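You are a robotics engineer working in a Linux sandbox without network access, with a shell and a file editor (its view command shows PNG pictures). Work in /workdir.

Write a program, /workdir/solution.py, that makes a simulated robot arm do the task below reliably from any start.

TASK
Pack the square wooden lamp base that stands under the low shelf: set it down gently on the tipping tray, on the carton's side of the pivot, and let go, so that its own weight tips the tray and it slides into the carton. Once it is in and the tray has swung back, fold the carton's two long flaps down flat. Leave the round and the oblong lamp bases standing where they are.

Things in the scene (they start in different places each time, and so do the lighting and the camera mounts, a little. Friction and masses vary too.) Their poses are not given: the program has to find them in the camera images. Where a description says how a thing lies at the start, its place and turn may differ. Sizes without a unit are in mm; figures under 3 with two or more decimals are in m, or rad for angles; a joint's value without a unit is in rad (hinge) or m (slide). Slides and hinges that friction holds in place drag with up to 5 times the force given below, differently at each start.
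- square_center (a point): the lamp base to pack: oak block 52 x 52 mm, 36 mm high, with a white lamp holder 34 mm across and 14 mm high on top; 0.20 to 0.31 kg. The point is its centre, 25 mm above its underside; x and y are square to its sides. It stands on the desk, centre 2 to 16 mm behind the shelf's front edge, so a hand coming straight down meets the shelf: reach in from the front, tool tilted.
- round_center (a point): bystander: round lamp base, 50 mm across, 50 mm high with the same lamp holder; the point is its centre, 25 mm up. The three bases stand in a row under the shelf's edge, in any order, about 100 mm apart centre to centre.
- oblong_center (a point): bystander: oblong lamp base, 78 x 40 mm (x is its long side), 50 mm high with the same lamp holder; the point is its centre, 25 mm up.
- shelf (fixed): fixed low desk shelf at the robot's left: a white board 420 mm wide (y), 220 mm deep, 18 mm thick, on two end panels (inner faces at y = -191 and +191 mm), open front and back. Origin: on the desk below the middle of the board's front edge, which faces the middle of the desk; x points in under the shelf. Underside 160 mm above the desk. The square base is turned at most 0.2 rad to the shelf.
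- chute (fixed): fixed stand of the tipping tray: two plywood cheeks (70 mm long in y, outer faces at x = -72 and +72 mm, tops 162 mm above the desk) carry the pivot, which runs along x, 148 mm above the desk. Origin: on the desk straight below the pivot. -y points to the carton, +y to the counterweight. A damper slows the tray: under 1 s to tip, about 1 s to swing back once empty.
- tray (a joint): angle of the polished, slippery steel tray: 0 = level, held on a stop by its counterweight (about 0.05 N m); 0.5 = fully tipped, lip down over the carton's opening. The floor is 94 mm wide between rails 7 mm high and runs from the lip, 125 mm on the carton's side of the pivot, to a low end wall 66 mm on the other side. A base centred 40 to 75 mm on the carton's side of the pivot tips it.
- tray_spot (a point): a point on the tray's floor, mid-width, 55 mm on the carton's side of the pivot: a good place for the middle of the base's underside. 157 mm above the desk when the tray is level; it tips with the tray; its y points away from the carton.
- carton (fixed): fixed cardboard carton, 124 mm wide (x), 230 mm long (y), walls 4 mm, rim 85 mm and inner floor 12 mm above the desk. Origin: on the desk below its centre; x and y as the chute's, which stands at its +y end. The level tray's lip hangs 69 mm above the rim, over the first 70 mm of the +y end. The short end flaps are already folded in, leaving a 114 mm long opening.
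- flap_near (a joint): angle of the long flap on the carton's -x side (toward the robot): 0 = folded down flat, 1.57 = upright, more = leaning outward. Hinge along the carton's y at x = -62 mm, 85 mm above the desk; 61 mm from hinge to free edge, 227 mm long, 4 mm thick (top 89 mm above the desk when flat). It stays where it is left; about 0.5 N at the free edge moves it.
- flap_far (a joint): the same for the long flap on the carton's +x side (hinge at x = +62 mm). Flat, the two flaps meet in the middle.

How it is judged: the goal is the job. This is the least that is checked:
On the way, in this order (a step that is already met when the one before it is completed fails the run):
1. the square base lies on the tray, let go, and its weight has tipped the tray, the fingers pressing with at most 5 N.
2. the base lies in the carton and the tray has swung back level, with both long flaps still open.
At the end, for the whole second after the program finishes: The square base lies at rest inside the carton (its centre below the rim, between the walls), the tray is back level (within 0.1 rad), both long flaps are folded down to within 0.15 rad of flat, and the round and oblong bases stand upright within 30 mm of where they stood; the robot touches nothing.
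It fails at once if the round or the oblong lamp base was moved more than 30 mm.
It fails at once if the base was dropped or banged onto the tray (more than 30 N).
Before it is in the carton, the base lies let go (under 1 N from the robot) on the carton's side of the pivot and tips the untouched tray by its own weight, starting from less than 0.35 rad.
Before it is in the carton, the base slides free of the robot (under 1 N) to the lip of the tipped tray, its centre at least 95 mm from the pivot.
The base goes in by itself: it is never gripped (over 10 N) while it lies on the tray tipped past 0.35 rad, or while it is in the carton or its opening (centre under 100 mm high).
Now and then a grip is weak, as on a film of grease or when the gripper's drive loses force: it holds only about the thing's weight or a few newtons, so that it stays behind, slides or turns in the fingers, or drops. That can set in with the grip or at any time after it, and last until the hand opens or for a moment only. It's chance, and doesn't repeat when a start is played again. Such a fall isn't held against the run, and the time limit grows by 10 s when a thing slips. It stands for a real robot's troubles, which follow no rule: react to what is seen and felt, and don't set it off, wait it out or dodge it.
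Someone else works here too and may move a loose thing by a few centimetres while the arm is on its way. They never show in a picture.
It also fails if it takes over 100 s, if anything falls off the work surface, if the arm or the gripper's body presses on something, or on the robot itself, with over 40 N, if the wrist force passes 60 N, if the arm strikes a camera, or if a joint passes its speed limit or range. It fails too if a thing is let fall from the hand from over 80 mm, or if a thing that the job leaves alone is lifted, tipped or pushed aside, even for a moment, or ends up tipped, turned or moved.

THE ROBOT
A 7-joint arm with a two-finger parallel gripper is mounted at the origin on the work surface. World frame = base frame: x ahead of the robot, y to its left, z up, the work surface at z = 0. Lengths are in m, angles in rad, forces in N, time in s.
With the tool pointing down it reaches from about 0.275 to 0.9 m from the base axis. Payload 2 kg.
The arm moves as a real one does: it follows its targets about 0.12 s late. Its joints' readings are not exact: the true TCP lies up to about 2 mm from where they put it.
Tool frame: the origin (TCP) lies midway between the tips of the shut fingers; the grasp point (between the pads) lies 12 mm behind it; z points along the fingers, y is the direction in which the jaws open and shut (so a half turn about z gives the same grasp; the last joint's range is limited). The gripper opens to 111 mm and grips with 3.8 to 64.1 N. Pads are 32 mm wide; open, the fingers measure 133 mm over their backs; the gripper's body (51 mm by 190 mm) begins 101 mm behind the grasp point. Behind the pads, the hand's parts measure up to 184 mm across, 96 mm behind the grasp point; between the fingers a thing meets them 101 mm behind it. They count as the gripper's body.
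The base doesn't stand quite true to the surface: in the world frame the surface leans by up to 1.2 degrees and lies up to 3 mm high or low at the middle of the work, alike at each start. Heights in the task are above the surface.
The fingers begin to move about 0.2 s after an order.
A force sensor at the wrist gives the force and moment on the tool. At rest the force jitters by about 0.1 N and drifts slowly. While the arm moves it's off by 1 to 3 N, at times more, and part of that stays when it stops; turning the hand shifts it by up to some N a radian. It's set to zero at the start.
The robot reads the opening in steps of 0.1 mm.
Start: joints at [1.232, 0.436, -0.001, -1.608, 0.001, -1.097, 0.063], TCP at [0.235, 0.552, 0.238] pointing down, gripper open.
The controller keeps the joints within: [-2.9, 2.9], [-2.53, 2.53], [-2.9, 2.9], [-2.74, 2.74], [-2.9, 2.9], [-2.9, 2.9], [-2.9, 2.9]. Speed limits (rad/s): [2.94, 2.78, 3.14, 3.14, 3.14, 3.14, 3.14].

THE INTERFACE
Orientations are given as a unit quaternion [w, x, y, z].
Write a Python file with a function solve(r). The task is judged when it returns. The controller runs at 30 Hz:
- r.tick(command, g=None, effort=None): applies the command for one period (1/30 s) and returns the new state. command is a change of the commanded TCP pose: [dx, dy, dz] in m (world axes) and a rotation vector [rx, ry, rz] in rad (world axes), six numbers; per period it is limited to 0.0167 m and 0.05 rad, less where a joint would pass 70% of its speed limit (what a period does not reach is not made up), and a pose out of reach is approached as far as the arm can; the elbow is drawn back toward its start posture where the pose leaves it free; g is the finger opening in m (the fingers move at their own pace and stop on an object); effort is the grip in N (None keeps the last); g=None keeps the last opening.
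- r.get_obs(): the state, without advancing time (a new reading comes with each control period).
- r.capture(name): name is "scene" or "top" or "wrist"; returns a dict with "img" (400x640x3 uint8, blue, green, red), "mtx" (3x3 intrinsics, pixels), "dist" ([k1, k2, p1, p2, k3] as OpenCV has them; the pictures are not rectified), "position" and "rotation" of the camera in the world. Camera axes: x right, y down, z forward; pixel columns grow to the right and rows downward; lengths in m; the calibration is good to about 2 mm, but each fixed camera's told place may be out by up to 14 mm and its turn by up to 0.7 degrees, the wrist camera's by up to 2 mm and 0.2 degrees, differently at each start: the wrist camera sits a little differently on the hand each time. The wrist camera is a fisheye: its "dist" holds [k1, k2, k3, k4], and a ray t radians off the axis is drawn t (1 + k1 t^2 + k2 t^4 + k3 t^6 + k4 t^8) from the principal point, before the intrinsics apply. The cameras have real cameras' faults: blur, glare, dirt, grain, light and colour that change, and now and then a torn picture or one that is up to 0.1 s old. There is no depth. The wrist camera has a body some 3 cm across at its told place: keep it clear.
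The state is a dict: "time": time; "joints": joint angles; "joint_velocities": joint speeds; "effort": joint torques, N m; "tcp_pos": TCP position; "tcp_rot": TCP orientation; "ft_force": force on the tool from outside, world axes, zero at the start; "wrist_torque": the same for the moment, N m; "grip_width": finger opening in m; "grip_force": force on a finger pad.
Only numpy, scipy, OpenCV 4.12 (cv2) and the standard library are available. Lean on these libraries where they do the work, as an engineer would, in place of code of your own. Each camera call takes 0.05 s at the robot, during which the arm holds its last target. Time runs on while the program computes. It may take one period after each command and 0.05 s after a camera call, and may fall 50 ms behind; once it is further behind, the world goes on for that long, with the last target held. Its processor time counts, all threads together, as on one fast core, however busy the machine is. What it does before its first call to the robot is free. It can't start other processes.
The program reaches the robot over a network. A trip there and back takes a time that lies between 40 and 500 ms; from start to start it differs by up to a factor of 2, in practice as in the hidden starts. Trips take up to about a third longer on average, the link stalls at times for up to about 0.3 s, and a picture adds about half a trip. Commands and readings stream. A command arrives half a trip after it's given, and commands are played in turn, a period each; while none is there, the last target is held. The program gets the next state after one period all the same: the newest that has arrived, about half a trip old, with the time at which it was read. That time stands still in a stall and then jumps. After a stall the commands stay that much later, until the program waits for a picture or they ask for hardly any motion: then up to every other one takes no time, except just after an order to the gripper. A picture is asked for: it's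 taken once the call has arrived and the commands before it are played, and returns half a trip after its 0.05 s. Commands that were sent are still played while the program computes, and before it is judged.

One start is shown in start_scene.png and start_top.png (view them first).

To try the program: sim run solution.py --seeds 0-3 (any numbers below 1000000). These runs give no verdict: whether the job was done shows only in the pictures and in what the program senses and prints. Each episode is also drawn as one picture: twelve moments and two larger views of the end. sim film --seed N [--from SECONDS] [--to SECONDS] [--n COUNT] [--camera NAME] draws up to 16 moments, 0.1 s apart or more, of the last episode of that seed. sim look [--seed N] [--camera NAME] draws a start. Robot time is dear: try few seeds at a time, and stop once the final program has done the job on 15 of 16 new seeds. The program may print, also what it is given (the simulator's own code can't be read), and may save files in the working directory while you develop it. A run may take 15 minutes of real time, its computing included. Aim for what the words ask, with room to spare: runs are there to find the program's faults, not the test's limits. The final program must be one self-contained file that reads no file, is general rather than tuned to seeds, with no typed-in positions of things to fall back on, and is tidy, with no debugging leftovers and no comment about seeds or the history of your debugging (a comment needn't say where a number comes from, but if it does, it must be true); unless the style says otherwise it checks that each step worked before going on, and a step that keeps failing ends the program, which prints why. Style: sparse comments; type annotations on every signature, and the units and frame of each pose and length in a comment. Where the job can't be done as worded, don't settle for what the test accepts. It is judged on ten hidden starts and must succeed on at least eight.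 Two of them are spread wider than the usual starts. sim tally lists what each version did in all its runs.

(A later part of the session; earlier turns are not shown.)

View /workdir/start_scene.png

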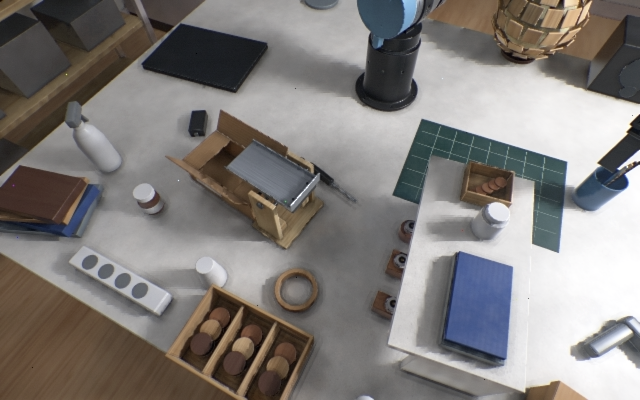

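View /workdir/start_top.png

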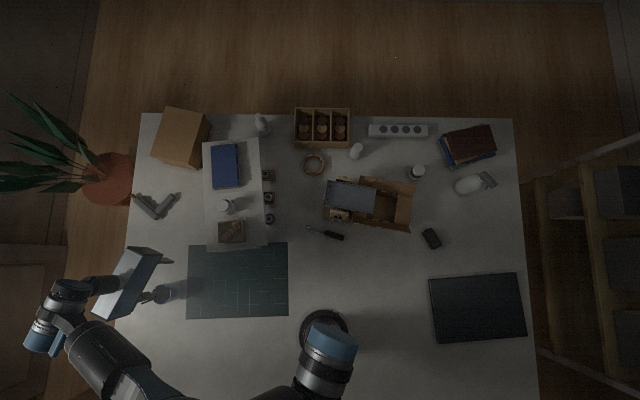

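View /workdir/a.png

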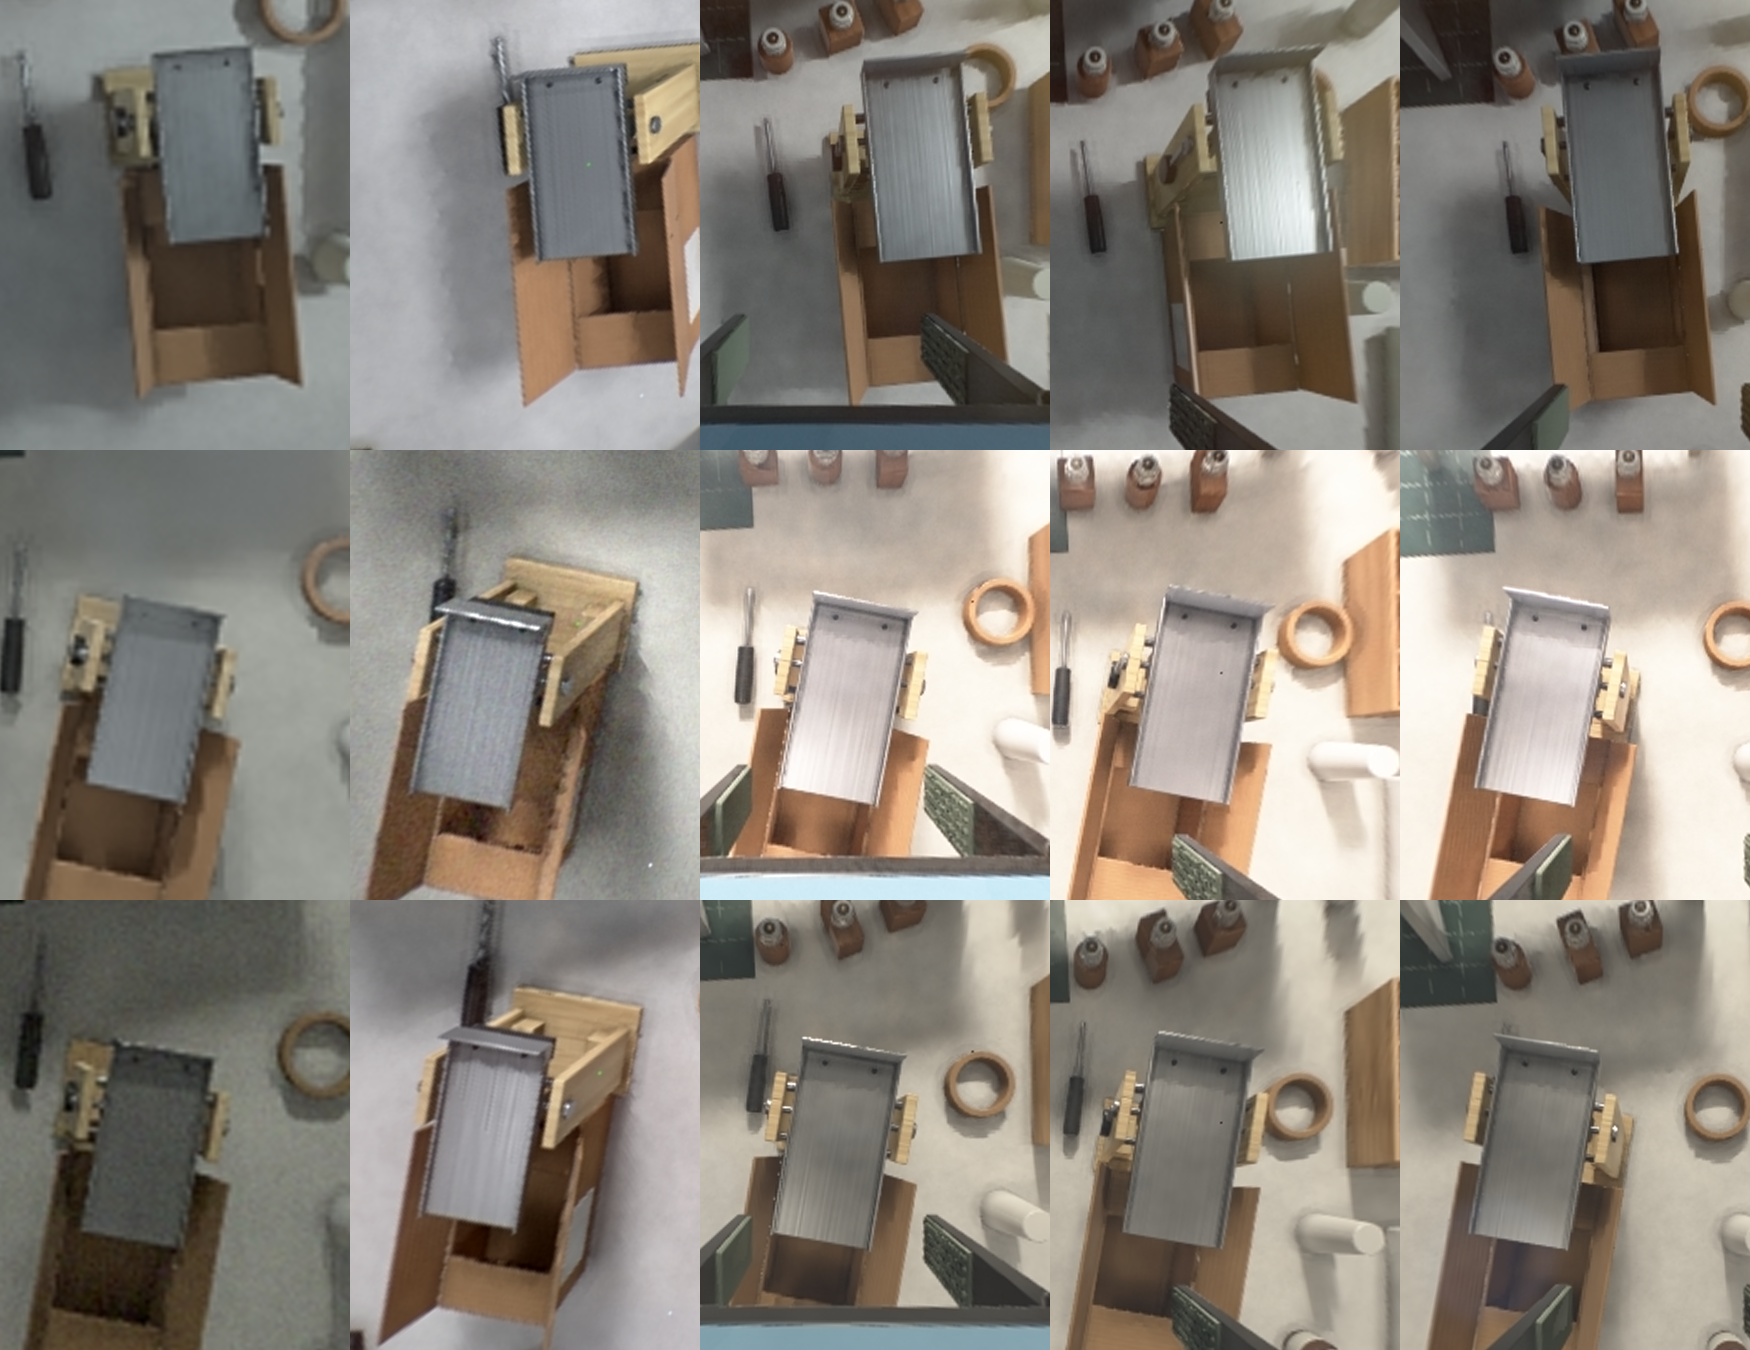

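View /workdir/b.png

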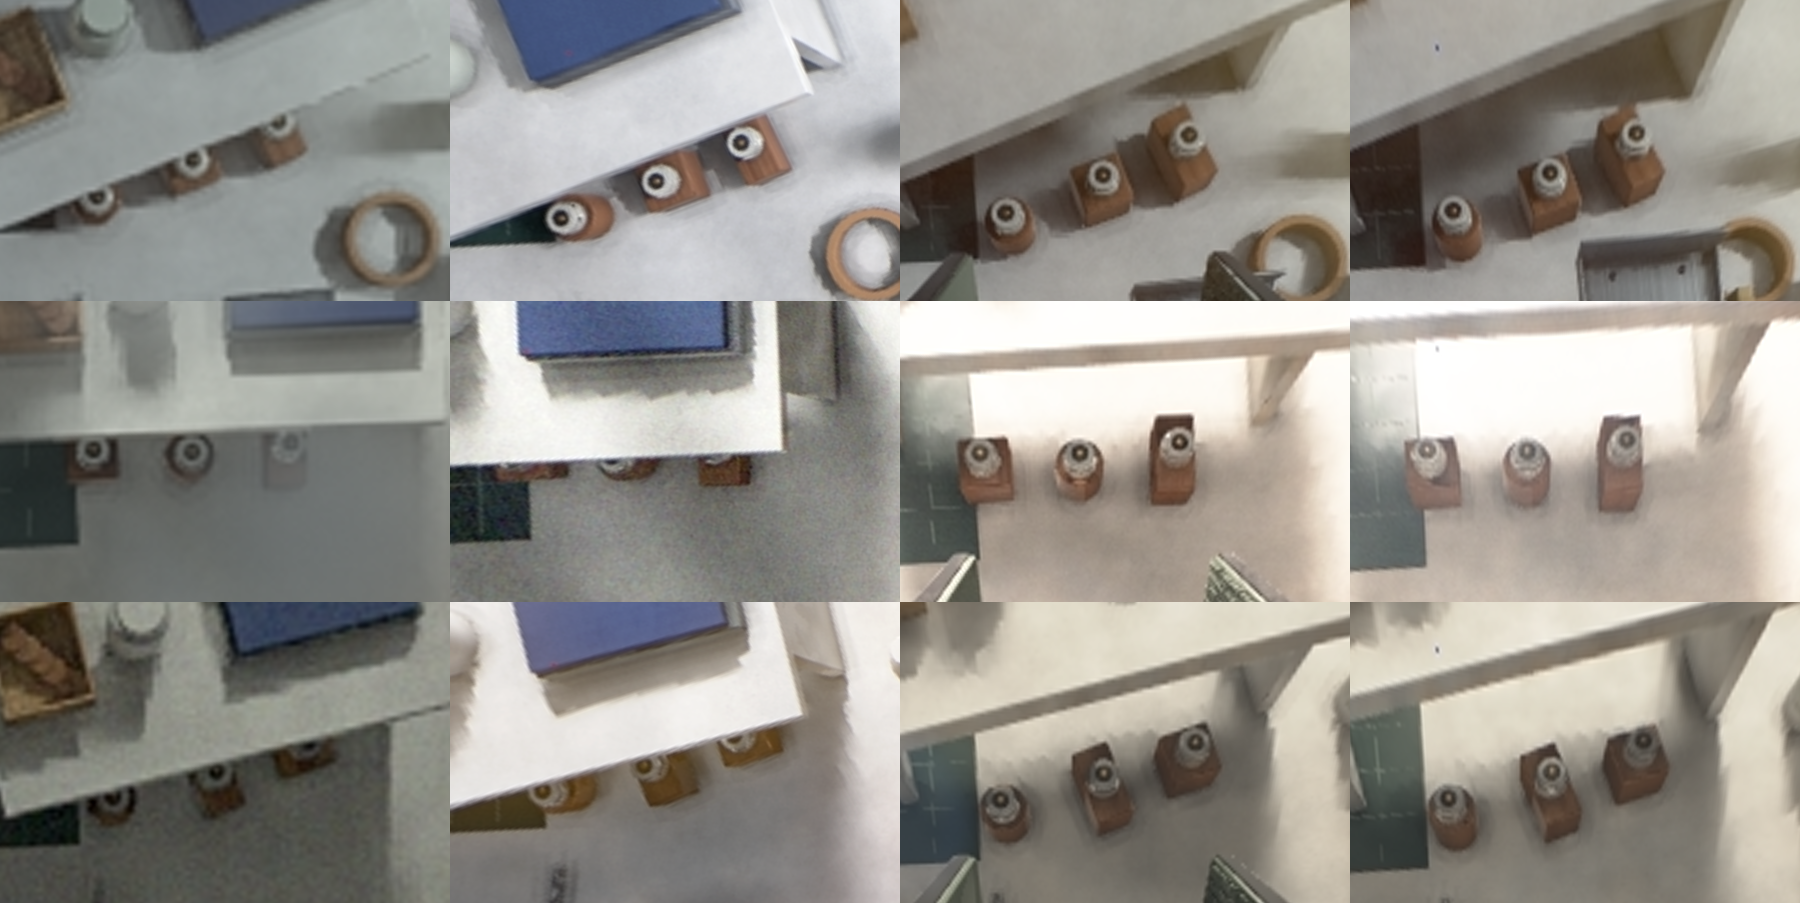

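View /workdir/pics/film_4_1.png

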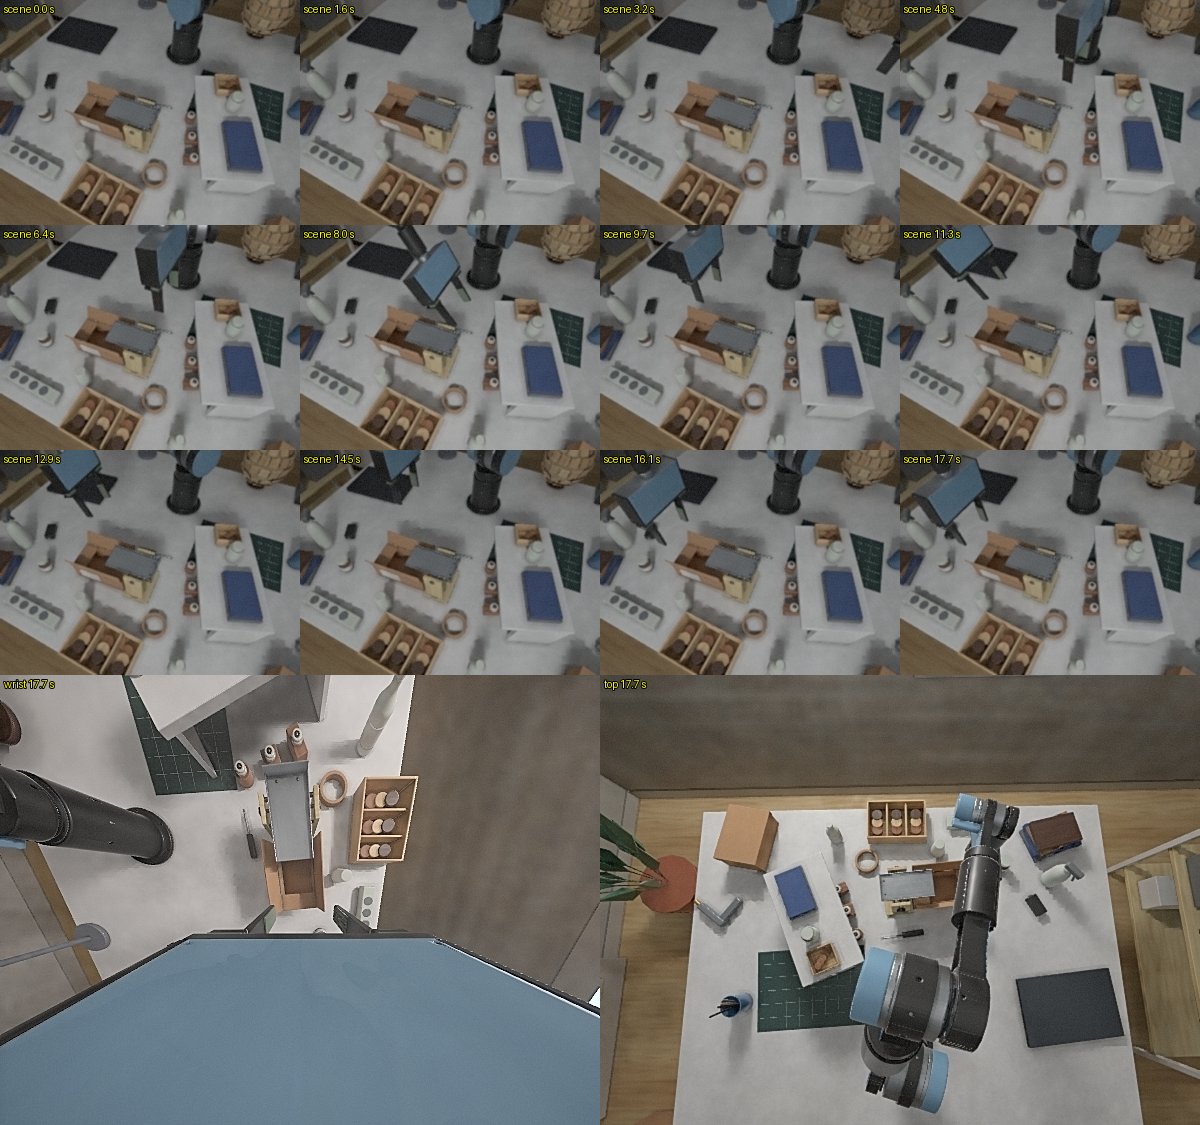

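```bash
cd /workdir; python3 -c "
import sys;sys.path.insert(0,'dev')
from cam import *
F=sorted(glob.glob('data/s1_*'))
P=[pickle.load(open(f,'rb'))[0] for f in F]
z=lambda c,x,y,w,h,k: cv2.resize(c['img'][y:y+h,x:x+w],None,fx=k,fy=k,interpolation=cv2.INTER_CUBIC)
cv2.imwrite('a.png',np.vstack([np.hstack([z(p[3],270,140,120,80,5) for p in P]),np.hstack([z(p[7],240,30,120,120,5) for p in P]),np.hstack([z(p[3],220,190,200,80,3) for p in P])]))
for p in P:
  for c in p[2:]:
    o=c['obs'];R=Rot.from_quat(o['tcp_rot'],scalar_first=True)
    print(R.inv().apply(c['position']-o['tcp_pos']).round(4),(R.inv()*Rot.from_quat(c['rotation'],scalar_first=True)).as_euler('zyx',True).round(2))
"
```

View /workdir/a.png

```text
[ 0.0698 -0.0092 -0.1972] [ 8.997e+01 -1.269e+01 -4.000e-02]
[ 0.0704 -0.0094 -0.1969] [ 8.990e+01 -1.268e+01 -2.000e-02]
[ 0.0694 -0.0093 -0.1973] [ 9.002e+01 -1.270e+01 -3.000e-02]
[ 0.0707 -0.0087 -0.1972] [ 8.988e+01 -1.270e+01 -2.000e-02]
[ 0.0694 -0.0094 -0.1971] [ 9.002e+01 -1.266e+01 -1.000e-02]
[ 0.0692 -0.0093 -0.1972] [ 9.004e+01 -1.269e+01 -3.000e-02]
[ 0.0699 -0.0092 -0.1971] [ 8.996e+01 -1.269e+01 -4.000e-02]
[ 0.0705 -0.0094 -0.1971] [ 8.990e+01 -1.267e+01 -4.000e-02]
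[ 0.0693 -0.0093 -0.1974] [ 9.003e+01 -1.269e+01 -4.000e-02]
[ 0.0708 -0.0086 -0.1972] [ 8.987e+01 -1.270e+01 -2.000e-02]
[ 0.0689 -0.0095 -0.1971] [ 90.1  -12.67   0.  ]
[ 0.0692 -0.0093 -0.1973] [ 9.004e+01 -1.269e+01 -2.000e-02]
[ 0.0699 -0.0092 -0.1972] [ 8.996e+01 -1.268e+01 -5.000e-02]
[ 0.0708 -0.0094 -0.1969] [ 8.986e+01 -1.266e+01 -2.000e-02]
[ 0.0695 -0.0093 -0.1973] [ 9.002e+01 -1.269e+01 -3.000e-02]
[ 0.0709 -0.0086 -0.1971] [ 8.986e+01 -1.270e+01 -2.000e-02]
[ 0.0691 -0.0095 -0.1971] [ 9.007e+01 -1.266e+01  1.000e-02]
[ 0.0692 -0.0093 -0.1973] [ 9.004e+01 -1.269e+01 -3.000e-02]
```

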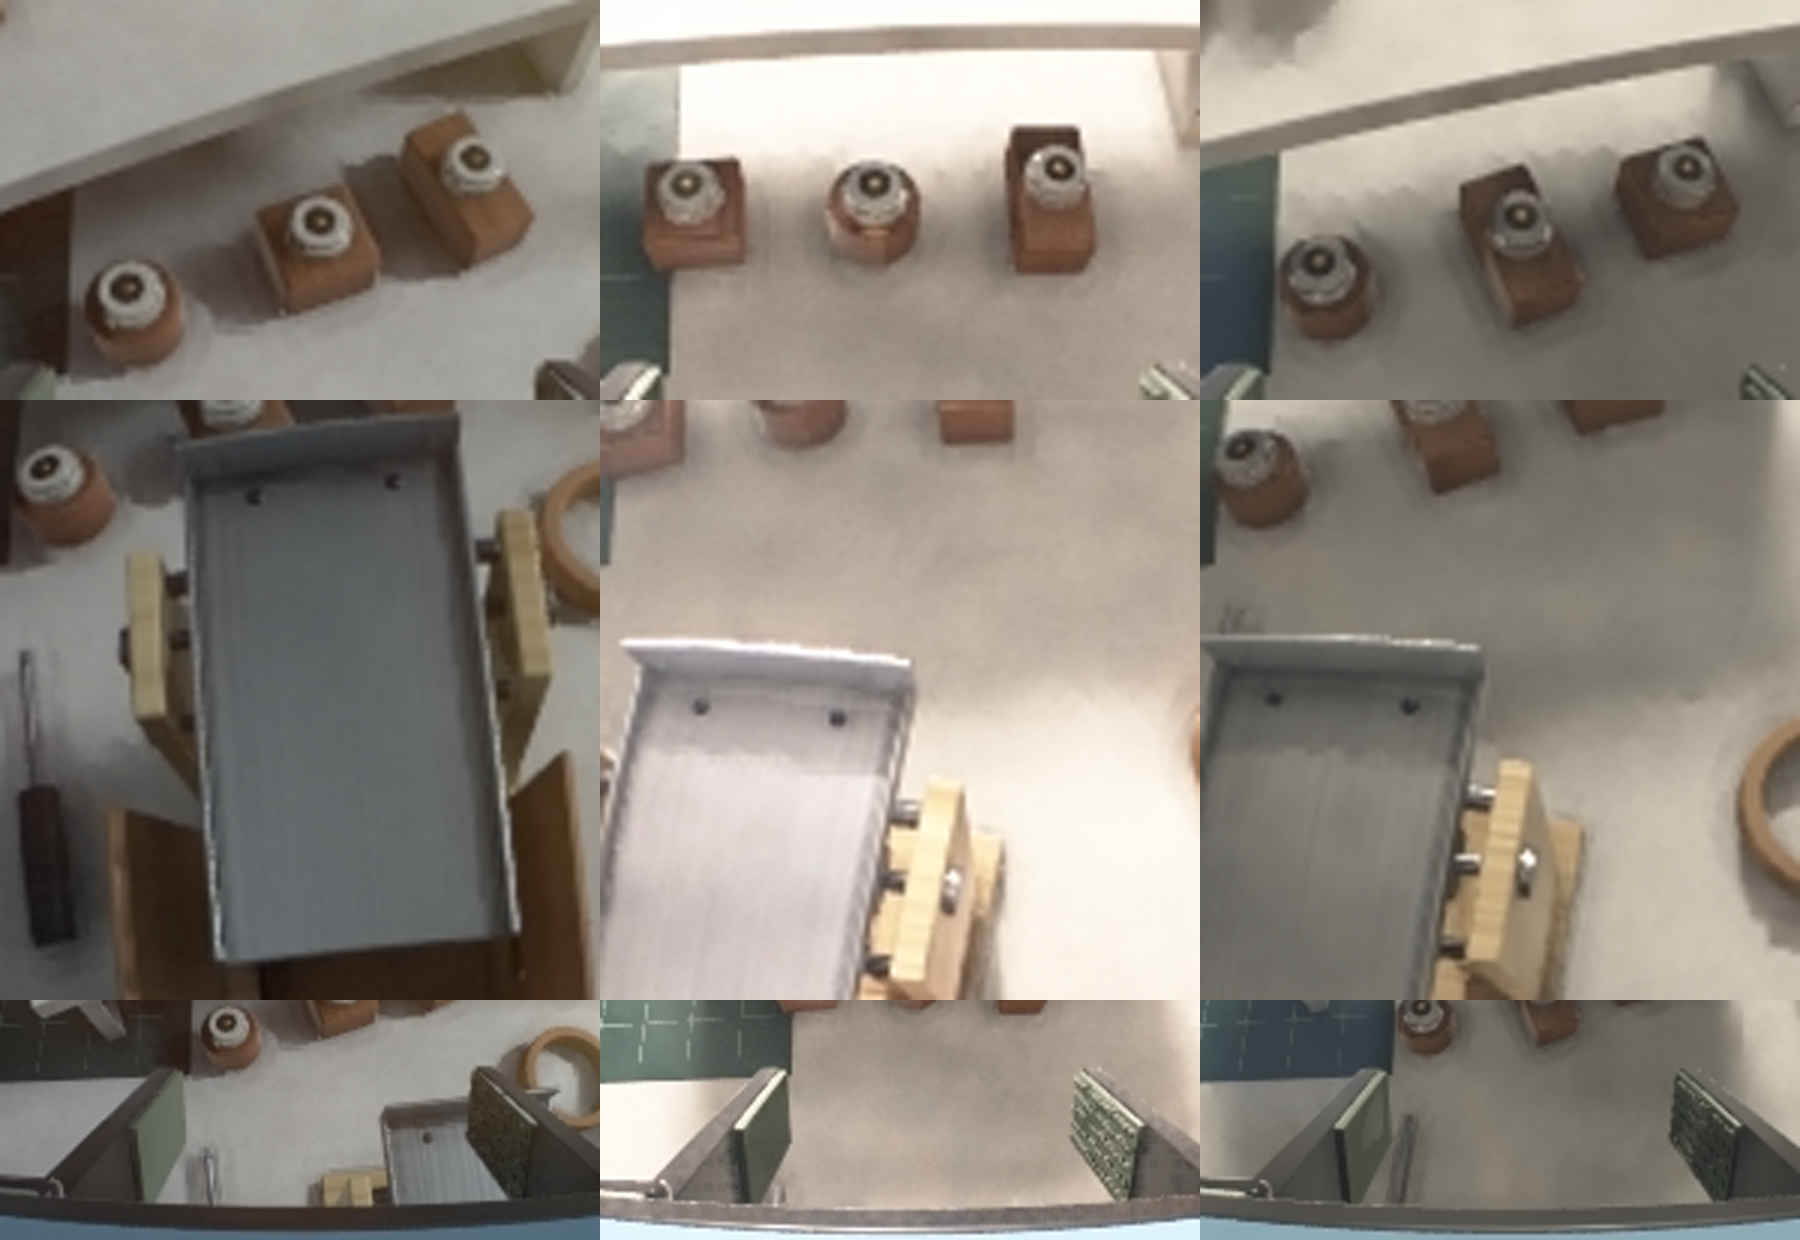

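```bash
cd /workdir; cat > dev/vis.py <<'E'
from __future__ import annotations

from collections.abc import Callable
from dataclasses import dataclass
from typing import Any

import cv2
import numpy as np
from scipy.optimize import differential_evolution
from scipy.spatial.transform import Rotation as Rot

Array = np.ndarray
cv2.setNumThreads(1)

UP = np.array([0.0, 0.0, 1.0])

# Task geometry, m. Tray, carton and flaps are in the chute's frame.
BLOCK, BLOCK_HEIGHT, BASE_HEIGHT = 0.052, 0.036, 0.050
TRAY_FLOOR, TRAY_SPOT, PIVOT_HEIGHT = 0.157, -0.055, 0.148
CARTON_Y, RIM, HINGE_X, FLAP_WIDTH = -0.170, 0.085, 0.062, 0.061


@dataclass
class Pose:
    """Position p (m) and rotation R of a frame, in the world unless said otherwise."""

    p: Array
    R: Rot

    def at(self, local: Any) -> Array:
        return self.R.apply(local) + self.p

    def local(self, points: Any) -> Array:
        return self.R.inv().apply(points - self.p)

    def __mul__(self, other: Pose) -> Pose:
        return Pose(self.at(other.p), self.R * other.R)

    def inv(self) -> Pose:
        return Pose(self.local(np.zeros(3)), self.R.inv())

    @property
    def yaw(self) -> float:
        x = self.R.as_matrix()[:, 0]
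        return float(np.arctan2(x[1], x[0]))


def placed(x: float = 0.0, y: float = 0.0, z: float = 0.0, yaw: float = 0.0) -> Pose:
    """A frame at (x, y, z) m, turned by yaw rad about its parent's z."""
    return Pose(np.array([x, y, z], float), Rot.from_euler("z", yaw))


def box_corners(low: Any, high: Any) -> Array:
    return np.stack(np.meshgrid(*zip(low, high)), -1).reshape(-1, 3)


# ---------------------------------------------------------------- pictures

def edge_field(tones: Array) -> Array:
    """Edge strength, evened out for contrast, as a doubled-angle vector per pixel."""
    gx = cv2.Scharr(tones, cv2.CV_32F, 1, 0, scale=1 / 32)
    gy = cv2.Scharr(tones, cv2.CV_32F, 0, 1, scale=1 / 32)
    xx, yy, xy = (np.einsum("ijk,ijk->ij", a, b) for a, b in ((gx, gx), (gy, gy), (gx, gy)))
    power = xx + yy + 1e-9
    floor = 1e-4 + 4 * float(np.median(power[::4, ::4]))
    scale = np.sqrt(power * (cv2.GaussianBlur(power, (0, 0), 3) + floor))
    return np.dstack([(xx - yy) / scale, 2 * xy / scale])


def sample(image: Array, pixels: Array) -> Array:
    return cv2.remap(image, pixels.astype(np.float32), None, cv2.INTER_LINEAR)


class View:
    """A wrist picture with its calibration; the hand is masked out."""

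    def __init__(self, shot: dict[str, Any], tcp: Pose, opening: float) -> None:
        self.camera = Pose(np.array(shot["position"]), Rot.from_quat(shot["rotation"], scalar_first=True))
        self.axes = self.camera.R.as_matrix()
        self.mtx, self.dist, self.tcp = np.array(shot["mtx"]), np.array(shot["dist"]), tcp
        self.img = shot["img"]
        b, g, r = cv2.split(np.log(cv2.GaussianBlur(shot["img"].astype(np.float32), (0, 0), 0.6) + 15))
        warmth = cv2.GaussianBlur(r - b, (0, 0), 0.6)
        self.tones = np.dstack([(b + g + r) / 3, 1.5 * warmth, cv2.GaussianBlur(r - g, (0, 0), 0.6)])
        self.mask = np.ones(b.shape, np.float32)
        self.mask[int(self.project(tcp.at([[0.028, 0, -0.113]]))[0, 1]):] = 0
        for side in (-1, 1):
            finger = box_corners((-0.019, side * (opening / 2 - 0.002), -0.115), (0.019, side * (opening / 2 + 0.016), 0.003))
            cv2.fillConvexPoly(self.mask, cv2.convexHull(self.project(tcp.at(finger)).round().astype(np.int32)), 0)
        self.edges = edge_field(self.tones) * self.mask[..., None]
        self.wood = (warmth - np.percentile(warmth[40:210:3, 200:440:3], 35)).astype(np.float32)

    def project(self, points: Array) -> Array:
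        """World points (..., 3), m, to fisheye pixels (..., 2)."""
        q = (points - self.camera.p) @ self.axes
        radius = np.sqrt(q[..., 0] ** 2 + q[..., 1] ** 2) + 1e-9
        angle = np.arctan2(radius, q[..., 2])
        drawn = angle * np.polyval([*self.dist[::-1], 1], angle * angle) / radius
        return q[..., :2] * drawn[..., None] * self.mtx[[0, 1], [0, 1]] + self.mtx[:2, 2]


# ---------------------------------------------------------------- edge models

def line(start: Any, end: Any, faces: Any = (UP, UP), step: float = 0.007) -> Array:
    """Edge samples (n, 4, 3): place (m, model frame), direction and the two faces' normals."""
    start, end = np.array(start, float), np.array(end, float)
    length = np.linalg.norm(end - start)
    count = max(2, round(length / step))
    return np.array([[start + (end - start) * (i + 0.5) / count, (end - start) / length, *faces] for i in range(count)])


def ring(radius: float, z: float, up: float, count: int) -> Array:
    """The rim of an upright cylinder; up is 1 for a top rim, -1 for a bottom one."""
    turns = np.arange(count) * 2 * np.pi / count
    return np.array([[(radius * c, radius * s, z), (-s, c, 0), (c, s, 0), up * UP] for c, s in zip(np.cos(turns), np.sin(turns))])


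def box(low: Any, high: Any, step: float = 0.007) -> Array:
    edges, eye, ends = [], np.eye(3), np.array([low, high], float)
    for along, a, b in ((0, 1, 2), (1, 0, 2), (2, 0, 1)):
        for i, j in np.ndindex(2, 2):
            span = ends.copy()
            span[:, a], span[:, b] = ends[i, a], ends[j, b]
            edges.append(line(*span, ((2 * i - 1) * eye[a], (2 * j - 1) * eye[b]), step))
    return np.concatenate(edges)


def moved(model: Array, pose: Pose) -> Array:
    result = model @ pose.R.as_matrix().T
    result[:, 0] += pose.p
    return result


def lamp_base(body: Array) -> Array:
    return np.concatenate([body, ring(0.007, BASE_HEIGHT, 1, 8), ring(0.017, BLOCK_HEIGHT + 0.003, 1, 12)])


def tray_model() -> Array:
    rails = [line((x, -0.125, 0.164), (x, 0.060, 0.164)) for x in (-0.0485, 0.0485)]
    lip = line((-0.047, -0.125, 0.156), (0.047, -0.125, 0.156), step=0.004)
    wall = line((-0.047, 0.067, 0.177), (0.047, 0.067, 0.177))
    return np.concatenate([*rails, lip, wall])


def stand_model() -> Array:
    cheeks = [box((x - 0.006, -0.035, 0), (x + 0.006, 0.035, 0.162), 0.005) for x in (-0.066, 0.066)]
    cheeks = [cheek[cheek[:, 0, 2] > 0.161] for cheek in cheeks]
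    opening = line((-0.05, CARTON_Y - 0.057, RIM), (0.05, CARTON_Y - 0.057, RIM))
    end = line((-0.05, CARTON_Y - 0.115, RIM), (0.05, CARTON_Y - 0.115, RIM))
    return np.concatenate([*cheeks, opening, end])


def shelf_model() -> Array:
    front = [line((0, -0.21, z), (0, 0.21, z), step=0.01) for z in (0.160, 0.178)]
    sides = [line((0, y, 0.178), (0.2, y, 0.178), step=0.01) for y in (-0.21, 0.21)]
    return np.concatenate(front + sides)


SQUARE = lamp_base(box((-BLOCK / 2, -BLOCK / 2, 0), (BLOCK / 2, BLOCK / 2, BLOCK_HEIGHT)))
OBLONG = lamp_base(box((-0.039, -0.02, 0), (0.039, 0.02, BLOCK_HEIGHT)))
ROUND = lamp_base(np.concatenate([ring(0.025, BLOCK_HEIGHT, 1, 24), ring(0.025, 0, -1, 24)]))
TRAY, STAND, SHELF = tray_model(), stand_model(), shelf_model()
CHUTE = np.concatenate([TRAY, STAND])


def agreement(views: list[View], model: Array, places: Array, turns: Array) -> Array:
    """Mean edge support of a model at each of m world poses: places (m, 3) in m, turns (m, 3, 3)."""
    points, along, face_a, face_b = (model[:, k] @ turns.transpose(0, 2, 1) for k in range(4))
    points = points + places[:, None]
    total = weight = 0.0
    for view in views:
        sight = view.camera.p - points
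        facing = (np.einsum("mnk,mnk->mn", sight, face_a) > 0) | (np.einsum("mnk,mnk->mn", sight, face_b) > 0)
        pixels = view.project(points)
        du, dv = np.moveaxis(view.project(points + 1e-3 * along) - pixels, -1, 0)
        field = sample(view.edges, pixels)
        support = (field[..., 0] * (dv * dv - du * du) - field[..., 1] * 2 * du * dv) / (du * du + dv * dv + 1e-9)
        total = total + (np.maximum(support, -0.3) * facing).sum(1)
        weight = weight + (facing * (0.3 + 0.7 * sample(view.mask, pixels))).sum(1)
    return total / (weight + 1e-9)


def refine(views: list[View], model: Array, guess: Pose, reach: Any, rounds: int = 30) -> tuple[Pose, float]:
    """The best pose within reach (3 shifts in m, 3 turns in rad, the guess's own axes) and its score."""
    free = np.flatnonzero(reach)

    def poses(x: Array) -> tuple[Array, Rot]:
        change = np.zeros((x.shape[1], 6))
        change[:, free] = x.T
        return guess.at(change[:, :3]), guess.R * Rot.from_rotvec(change[:, 3:])

    def cost(x: Array) -> Array:
        places, turns = poses(x)
        return -agreement(views, model, places, turns.as_matrix())

    best = differential_evolution(cost, [(-reach[i], reach[i]) for i in free], x0=np.zeros(len(free)), popsize=10,
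                                  maxiter=rounds, tol=0.004, vectorized=True, updating="deferred", polish=False, rng=0)
    places, turns = poses(best.x[:, None])
    return Pose(places[0], turns[0]), -float(best.fun)


class Sweep:
    """Searches a world window (x0, x1, y0, y1), m, by laying the pictures out on level planes."""

    def __init__(self, views: list[View], window: tuple[float, ...], cell: float, floor: float = 0.0) -> None:
        self.views, self.cell, self.floor = views, cell, floor
        self.x, self.y = np.meshgrid(np.arange(*window[:2], cell), np.arange(*window[2:], cell))
        self.planes: dict[float, tuple[Array, Array]] = {}

    def plane(self, z: float) -> tuple[Array, Array]:
        """Edges and wood colour at z m above the floor, averaged over the views."""
        if z not in self.planes:
            edges = wood = seen = 0.0
            for view in self.views:
                pixels = view.project(np.dstack([self.x, self.y, np.full_like(self.x, z + self.floor)]))
                mask = cv2.erode(sample(view.mask, pixels), None)
                edges = edges + edge_field(sample(view.tones, pixels)) * mask[..., None]
                wood, seen = wood + sample(view.wood, pixels) * mask, seen + mask
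            seen = np.maximum(seen, 1)
            self.planes[z] = cv2.GaussianBlur(edges / seen[..., None], (0, 0), 0.8), wood / seen
        return self.planes[z]

    def peaks(self, model: Array, yaws: Array, count: int, gate: Array | float = 1.0) -> list[Pose]:
        """The best separate places for the model's level, upward edges."""
        model = model[(abs(model[:, 1, 2]) < 0.01) & (model[:, 2:, 2].max(1) > 0.99)]
        margin = int(np.linalg.norm(model[:, 0, :2], axis=1).max() / self.cell) + 2
        levels = (model[:, 0, 2] / 0.006).round() * 0.006
        padded = {z: np.pad(self.plane(z)[0].transpose(2, 0, 1), ((0, 0), (margin, margin), (margin, margin))) for z in set(levels)}
        rows, columns = self.x.shape
        scores = np.zeros((len(yaws), rows, columns), np.float32)
        for score, yaw in zip(scores, yaws):
            for z, (point, (dx, dy, _), *_) in zip(levels, moved(model, placed(yaw=yaw))):
                j, i = (point[:2] / self.cell).round().astype(int) + margin
                a, b = padded[z][:, i:i + rows, j:j + columns]
                score += float(dy * dy - dx * dx) * a - float(2 * dx * dy) * b
        best, found = (scores.max(0) * gate).astype(np.float32), []
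        for _ in range(count):
            j, i = cv2.minMaxLoc(best)[3]
            found.append(placed(self.x[i, j], self.y[i, j], self.floor, yaws[scores[:, i, j].argmax()]))
            cv2.circle(best, (j, i), int(0.03 / self.cell), -1e9, -1)
        return found
E
cat > dev/dbg.py <<'E'
import sys,pickle,glob,time
sys.path.insert(0,'/workdir/dev')
import numpy as np,cv2
from scipy.spatial.transform import Rotation as Rot
np.set_printoptions(precision=4,suppress=True,linewidth=160)
def mk(V,c):
    o=c['obs']; v=V.View(c,V.Pose(o['tcp_pos'],Rot.from_quat(o['tcp_rot'],scalar_first=True)),o['grip_width']); v.img=c['img']; return v
def draw(V,v,items,roi=(200,0,240,260),k=3):
    x,y,w,h=roi
    im=cv2.resize((v.img*(0.6+0.4*v.mask[...,None])).astype(np.uint8)[y:y+h,x:x+w],None,fx=k,fy=k,interpolation=cv2.INTER_CUBIC)
    for (m,p),col in zip(items,[(0,255,0),(0,0,255),(255,0,0),(0,255,255),(255,0,255),(255,255,0)]*5):
        M=V.moved(m,p); s=v.camera.p-M[:,0]
        f=((s*M[:,2]).sum(1)>0)|((s*M[:,3]).sum(1)>0)
        for u in v.project(M[f,0]):
            cv2.circle(im,tuple((((u-(x,y)+.5)*k-.5)*8).astype(int)),8,col,-1,cv2.LINE_AA,3)
    return im
def ps(p): return f'{p.p} {p.R.as_euler("ZYX")}'
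E
cat > dev/t1.py <<'E'
from dbg import *
import vis as V
rows=[]
for f in sorted(glob.glob('data/s1_*')):
    P,_=pickle.load(open(f,'rb'))
    t=time.time();W=[mk(V,c) for c in P[2:]];print('views',time.time()-t)
    t=time.time();s=V.Sweep([W[2]],(0.25,0.85,-0.42,0.25),0.004)
    c=s.peaks(V.CHUTE,np.arange(-.7,.7,.05),3);print(time.time()-t)
    r=[V.refine([W[2]],V.CHUTE,g,(.01,.01,0,0,0,.06),12) for g in c]
    for p,sc in r: print(ps(p),sc)
    ch,sc=V.refine(W[2:],V.CHUTE,r[0][0],(.006,.006,.012,.03,.03,.03),50);print('chute',ps(ch),sc,time.time()-t)
    items=[(V.CHUTE,ch)]
    t=time.time();vs=[W[1],W[2]];s=V.Sweep(vs,(0.25,0.8,0.08,0.42),0.002)
    gate=np.clip(cv2.GaussianBlur(s.plane(0.036)[1],(0,0),8)/0.25,0,1)
    for n,m,y in (('sq',V.SQUARE,np.arange(0,1.57,.13)),('ob',V.OBLONG,np.arange(0,3.14,.13)),('ro',V.ROUND,[0])):
        r=[V.refine(vs,m,g,(.006,.006,.008,0,0,.15),15) for g in s.peaks(m,y,3,gate)]
        for p,sc in r: print(n,ps(p),sc)
        items.append((m,max(r,key=lambda a:a[1])[0]))
    print(time.time()-t);t=time.time()
    s=V.Sweep(W[:2],(0.2,0.85,0.05,0.55),0.004)
    r=[V.refine(W[:3],V.SHELF,g,(.012,.02,0.006,0,0,.04),20) for g in s.peaks(V.SHELF,np.arange(.9,2.3,.025),3)]
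    for p,sc in r: print('shelf',ps(p),sc)
    items.append((V.SHELF,max(r,key=lambda a:a[1])[0]));print(time.time()-t)
    rows.append(np.hstack([draw(V,W[i],items,(200,0,220,220)) for i in (1,2,5)]))
cv2.imwrite('a.png',np.vstack(rows))
E
python3 dev/t1.py
```

View /workdir/a.png

```text
views 0.09037327766418457
0.1173858642578125
[0.5646 0.0161 0.    ] [0.0977 0.     0.    ] 1.1632142728906005
[0.5886 0.0169 0.    ] [0.0097 0.     0.    ] 0.5553619591891736
[ 0.5657 -0.0616  0.    ] [-0.0301  0.      0.    ] 0.5895736877411475
chute [ 0.5665  0.0158 -0.0021] [ 0.086  -0.0059 -0.0036] 1.1303060666267328 0.322542667388916
sq [ 0.5008  0.2224 -0.0073] [0.3125 0.     0.    ] 0.7954801833177464
sq [ 0.4053  0.1853 -0.0078] [1.2929 0.     0.    ] 0.5090877633723039
sq [0.582  0.2531 0.0043] [0.2062 0.     0.    ] 0.4607488238127074
ob [ 0.586   0.2611 -0.0076] [2.046 0.    0.   ] 0.7193991322131389
ob [ 0.502   0.2209 -0.0052] [2.0625 0.     0.    ] 0.4395152053007912
ob [ 0.4054  0.1845 -0.0061] [1.8299 0.     0.    ] 0.5119195233492277
ro [0.4999 0.2165 0.0011] [-0.072  0.     0.   ] 0.7361874958819805
ro [ 0.4055  0.1853 -0.0077] [0.0059 0.     0.    ] 0.8824111179839049
ro [ 0.5918  0.2319 -0.005 ] [-0.1382  0.      0.    ] 0.4281262741863861
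0.2645721435546875
shelf [ 0.4998  0.2171 -0.0056] [1.9583 0.     0.    ] 1.2101198095950063
shelf [ 0.4946  0.2127 -0.0019] [1.9578 0.     0.    ] 0.9288949709490859
shelf [ 0.4712  0.2989 -0.0054] [2.0255 0.     0.    ] 0.5431370064314972
0.25731539726257324
views 0.12009525299072266
0.11422109603881836
[ 0.4989 -0.0735  0.    ] [-0.1955  0.      0.    ] 1.0279460464690593
[ 0.4609 -0.067   0.    ] [-0.16  0.    0.  ] 0.535112471745822
[0.2901 0.1921 0.    ] [0.0557 0.     0.    ] 0.48494037444691246
chute [ 0.4988 -0.0774 -0.0014] [-0.194  -0.004  -0.0277] 0.9470628585780039 0.305004358291626
sq [ 0.5753  0.2169 -0.0056] [-0.0622  0.      0.    ] 0.4105624411212041
sq [ 0.3806  0.2438 -0.0069] [0.1061 0.     0.    ] 0.950489963643678
sq [0.5732 0.2464 0.0047] [1.353 0.    0.   ] 0.6464998285199903
ob [0.5709 0.2373 0.0077] [1.5386 0.     0.    ] 0.6087338786752404
ob [0.5706 0.2059 0.008 ] [1.5538 0.     0.    ] 0.38598362173212203
ob [ 0.3893  0.226  -0.0025] [1.6853 0.     0.    ] 0.483018245556724
ro [ 0.5716  0.22   -0.0073] [0.147 0.    0.   ] 0.49934141541152516
ro [ 0.4781  0.2436 -0.007 ] [-0.035  0.     0.   ] 0.9627342277697358
ro [ 0.5745  0.2521 -0.0031] [-0.0979  0.      0.    ] 0.5230243740692839
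0.25635695457458496
shelf [ 0.4786  0.2396 -0.0057] [1.6303 0.     0.    ] 1.2745725447722367
shelf [ 0.5786  0.2453 -0.0051] [1.6318 0.     0.    ] 0.9152042392223364
shelf [ 0.4713  0.2392 -0.0057] [1.6285 0.     0.    ] 1.03052067705688
0.25245118141174316
views 0.12111067771911621
0.11101031303405762
[ 0.4902 -0.0684  0.    ] [-0.1748  0.      0.    ] 1.1241702494042436
[0.8234 0.2099 0.    ] [-0.0024  0.      0.    ] 0.6346942859275204
[ 0.4675 -0.0643  0.    ] [-0.1962  0.      0.    ] 0.5588098573745895
chute [ 0.4912 -0.0723 -0.0029] [-0.1736 -0.0117 -0.0276] 1.0703907903002998 0.3271315097808838
sq [0.5089 0.188  0.0051] [0.5328 0.     0.    ] 0.3625140064406037
sq [ 0.5919  0.2542 -0.0073] [0.327 0.    0.   ] 0.8657701803692562
sq [0.793  0.11   0.0045] [0.4653 0.     0.    ] 0.3390895464148132
ob [0.5015 0.209  0.0078] [1.9012 0.     0.    ] 0.5691586913567543
ob [ 0.7876  0.0953 -0.0063] [1.6702 0.     0.    ] 0.3147356051320108
ob [0.8037 0.124  0.0043] [0.6192 0.     0.    ] 0.326286028435127
ro [ 0.5108  0.195  -0.008 ] [0.1055 0.     0.    ] 0.4919199498898617
ro [0.5892 0.248  0.0025] [-0.012  0.     0.   ] 0.7447054691371213
ro [0.7869 0.108  0.0017] [0.0595 0.     0.    ] 0.2621138884464811
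0.2642366886138916
shelf [ 0.5008  0.2185 -0.0055] [1.8264 0.     0.    ] 1.36965364823028
shelf [ 0.5041  0.2192 -0.005 ] [1.8323 0.     0.    ] 1.2301205827814805
shelf [ 0.5969  0.2436 -0.0053] [1.8267 0.     0.    ] 0.8840774461153197
0.25154924392700195
```

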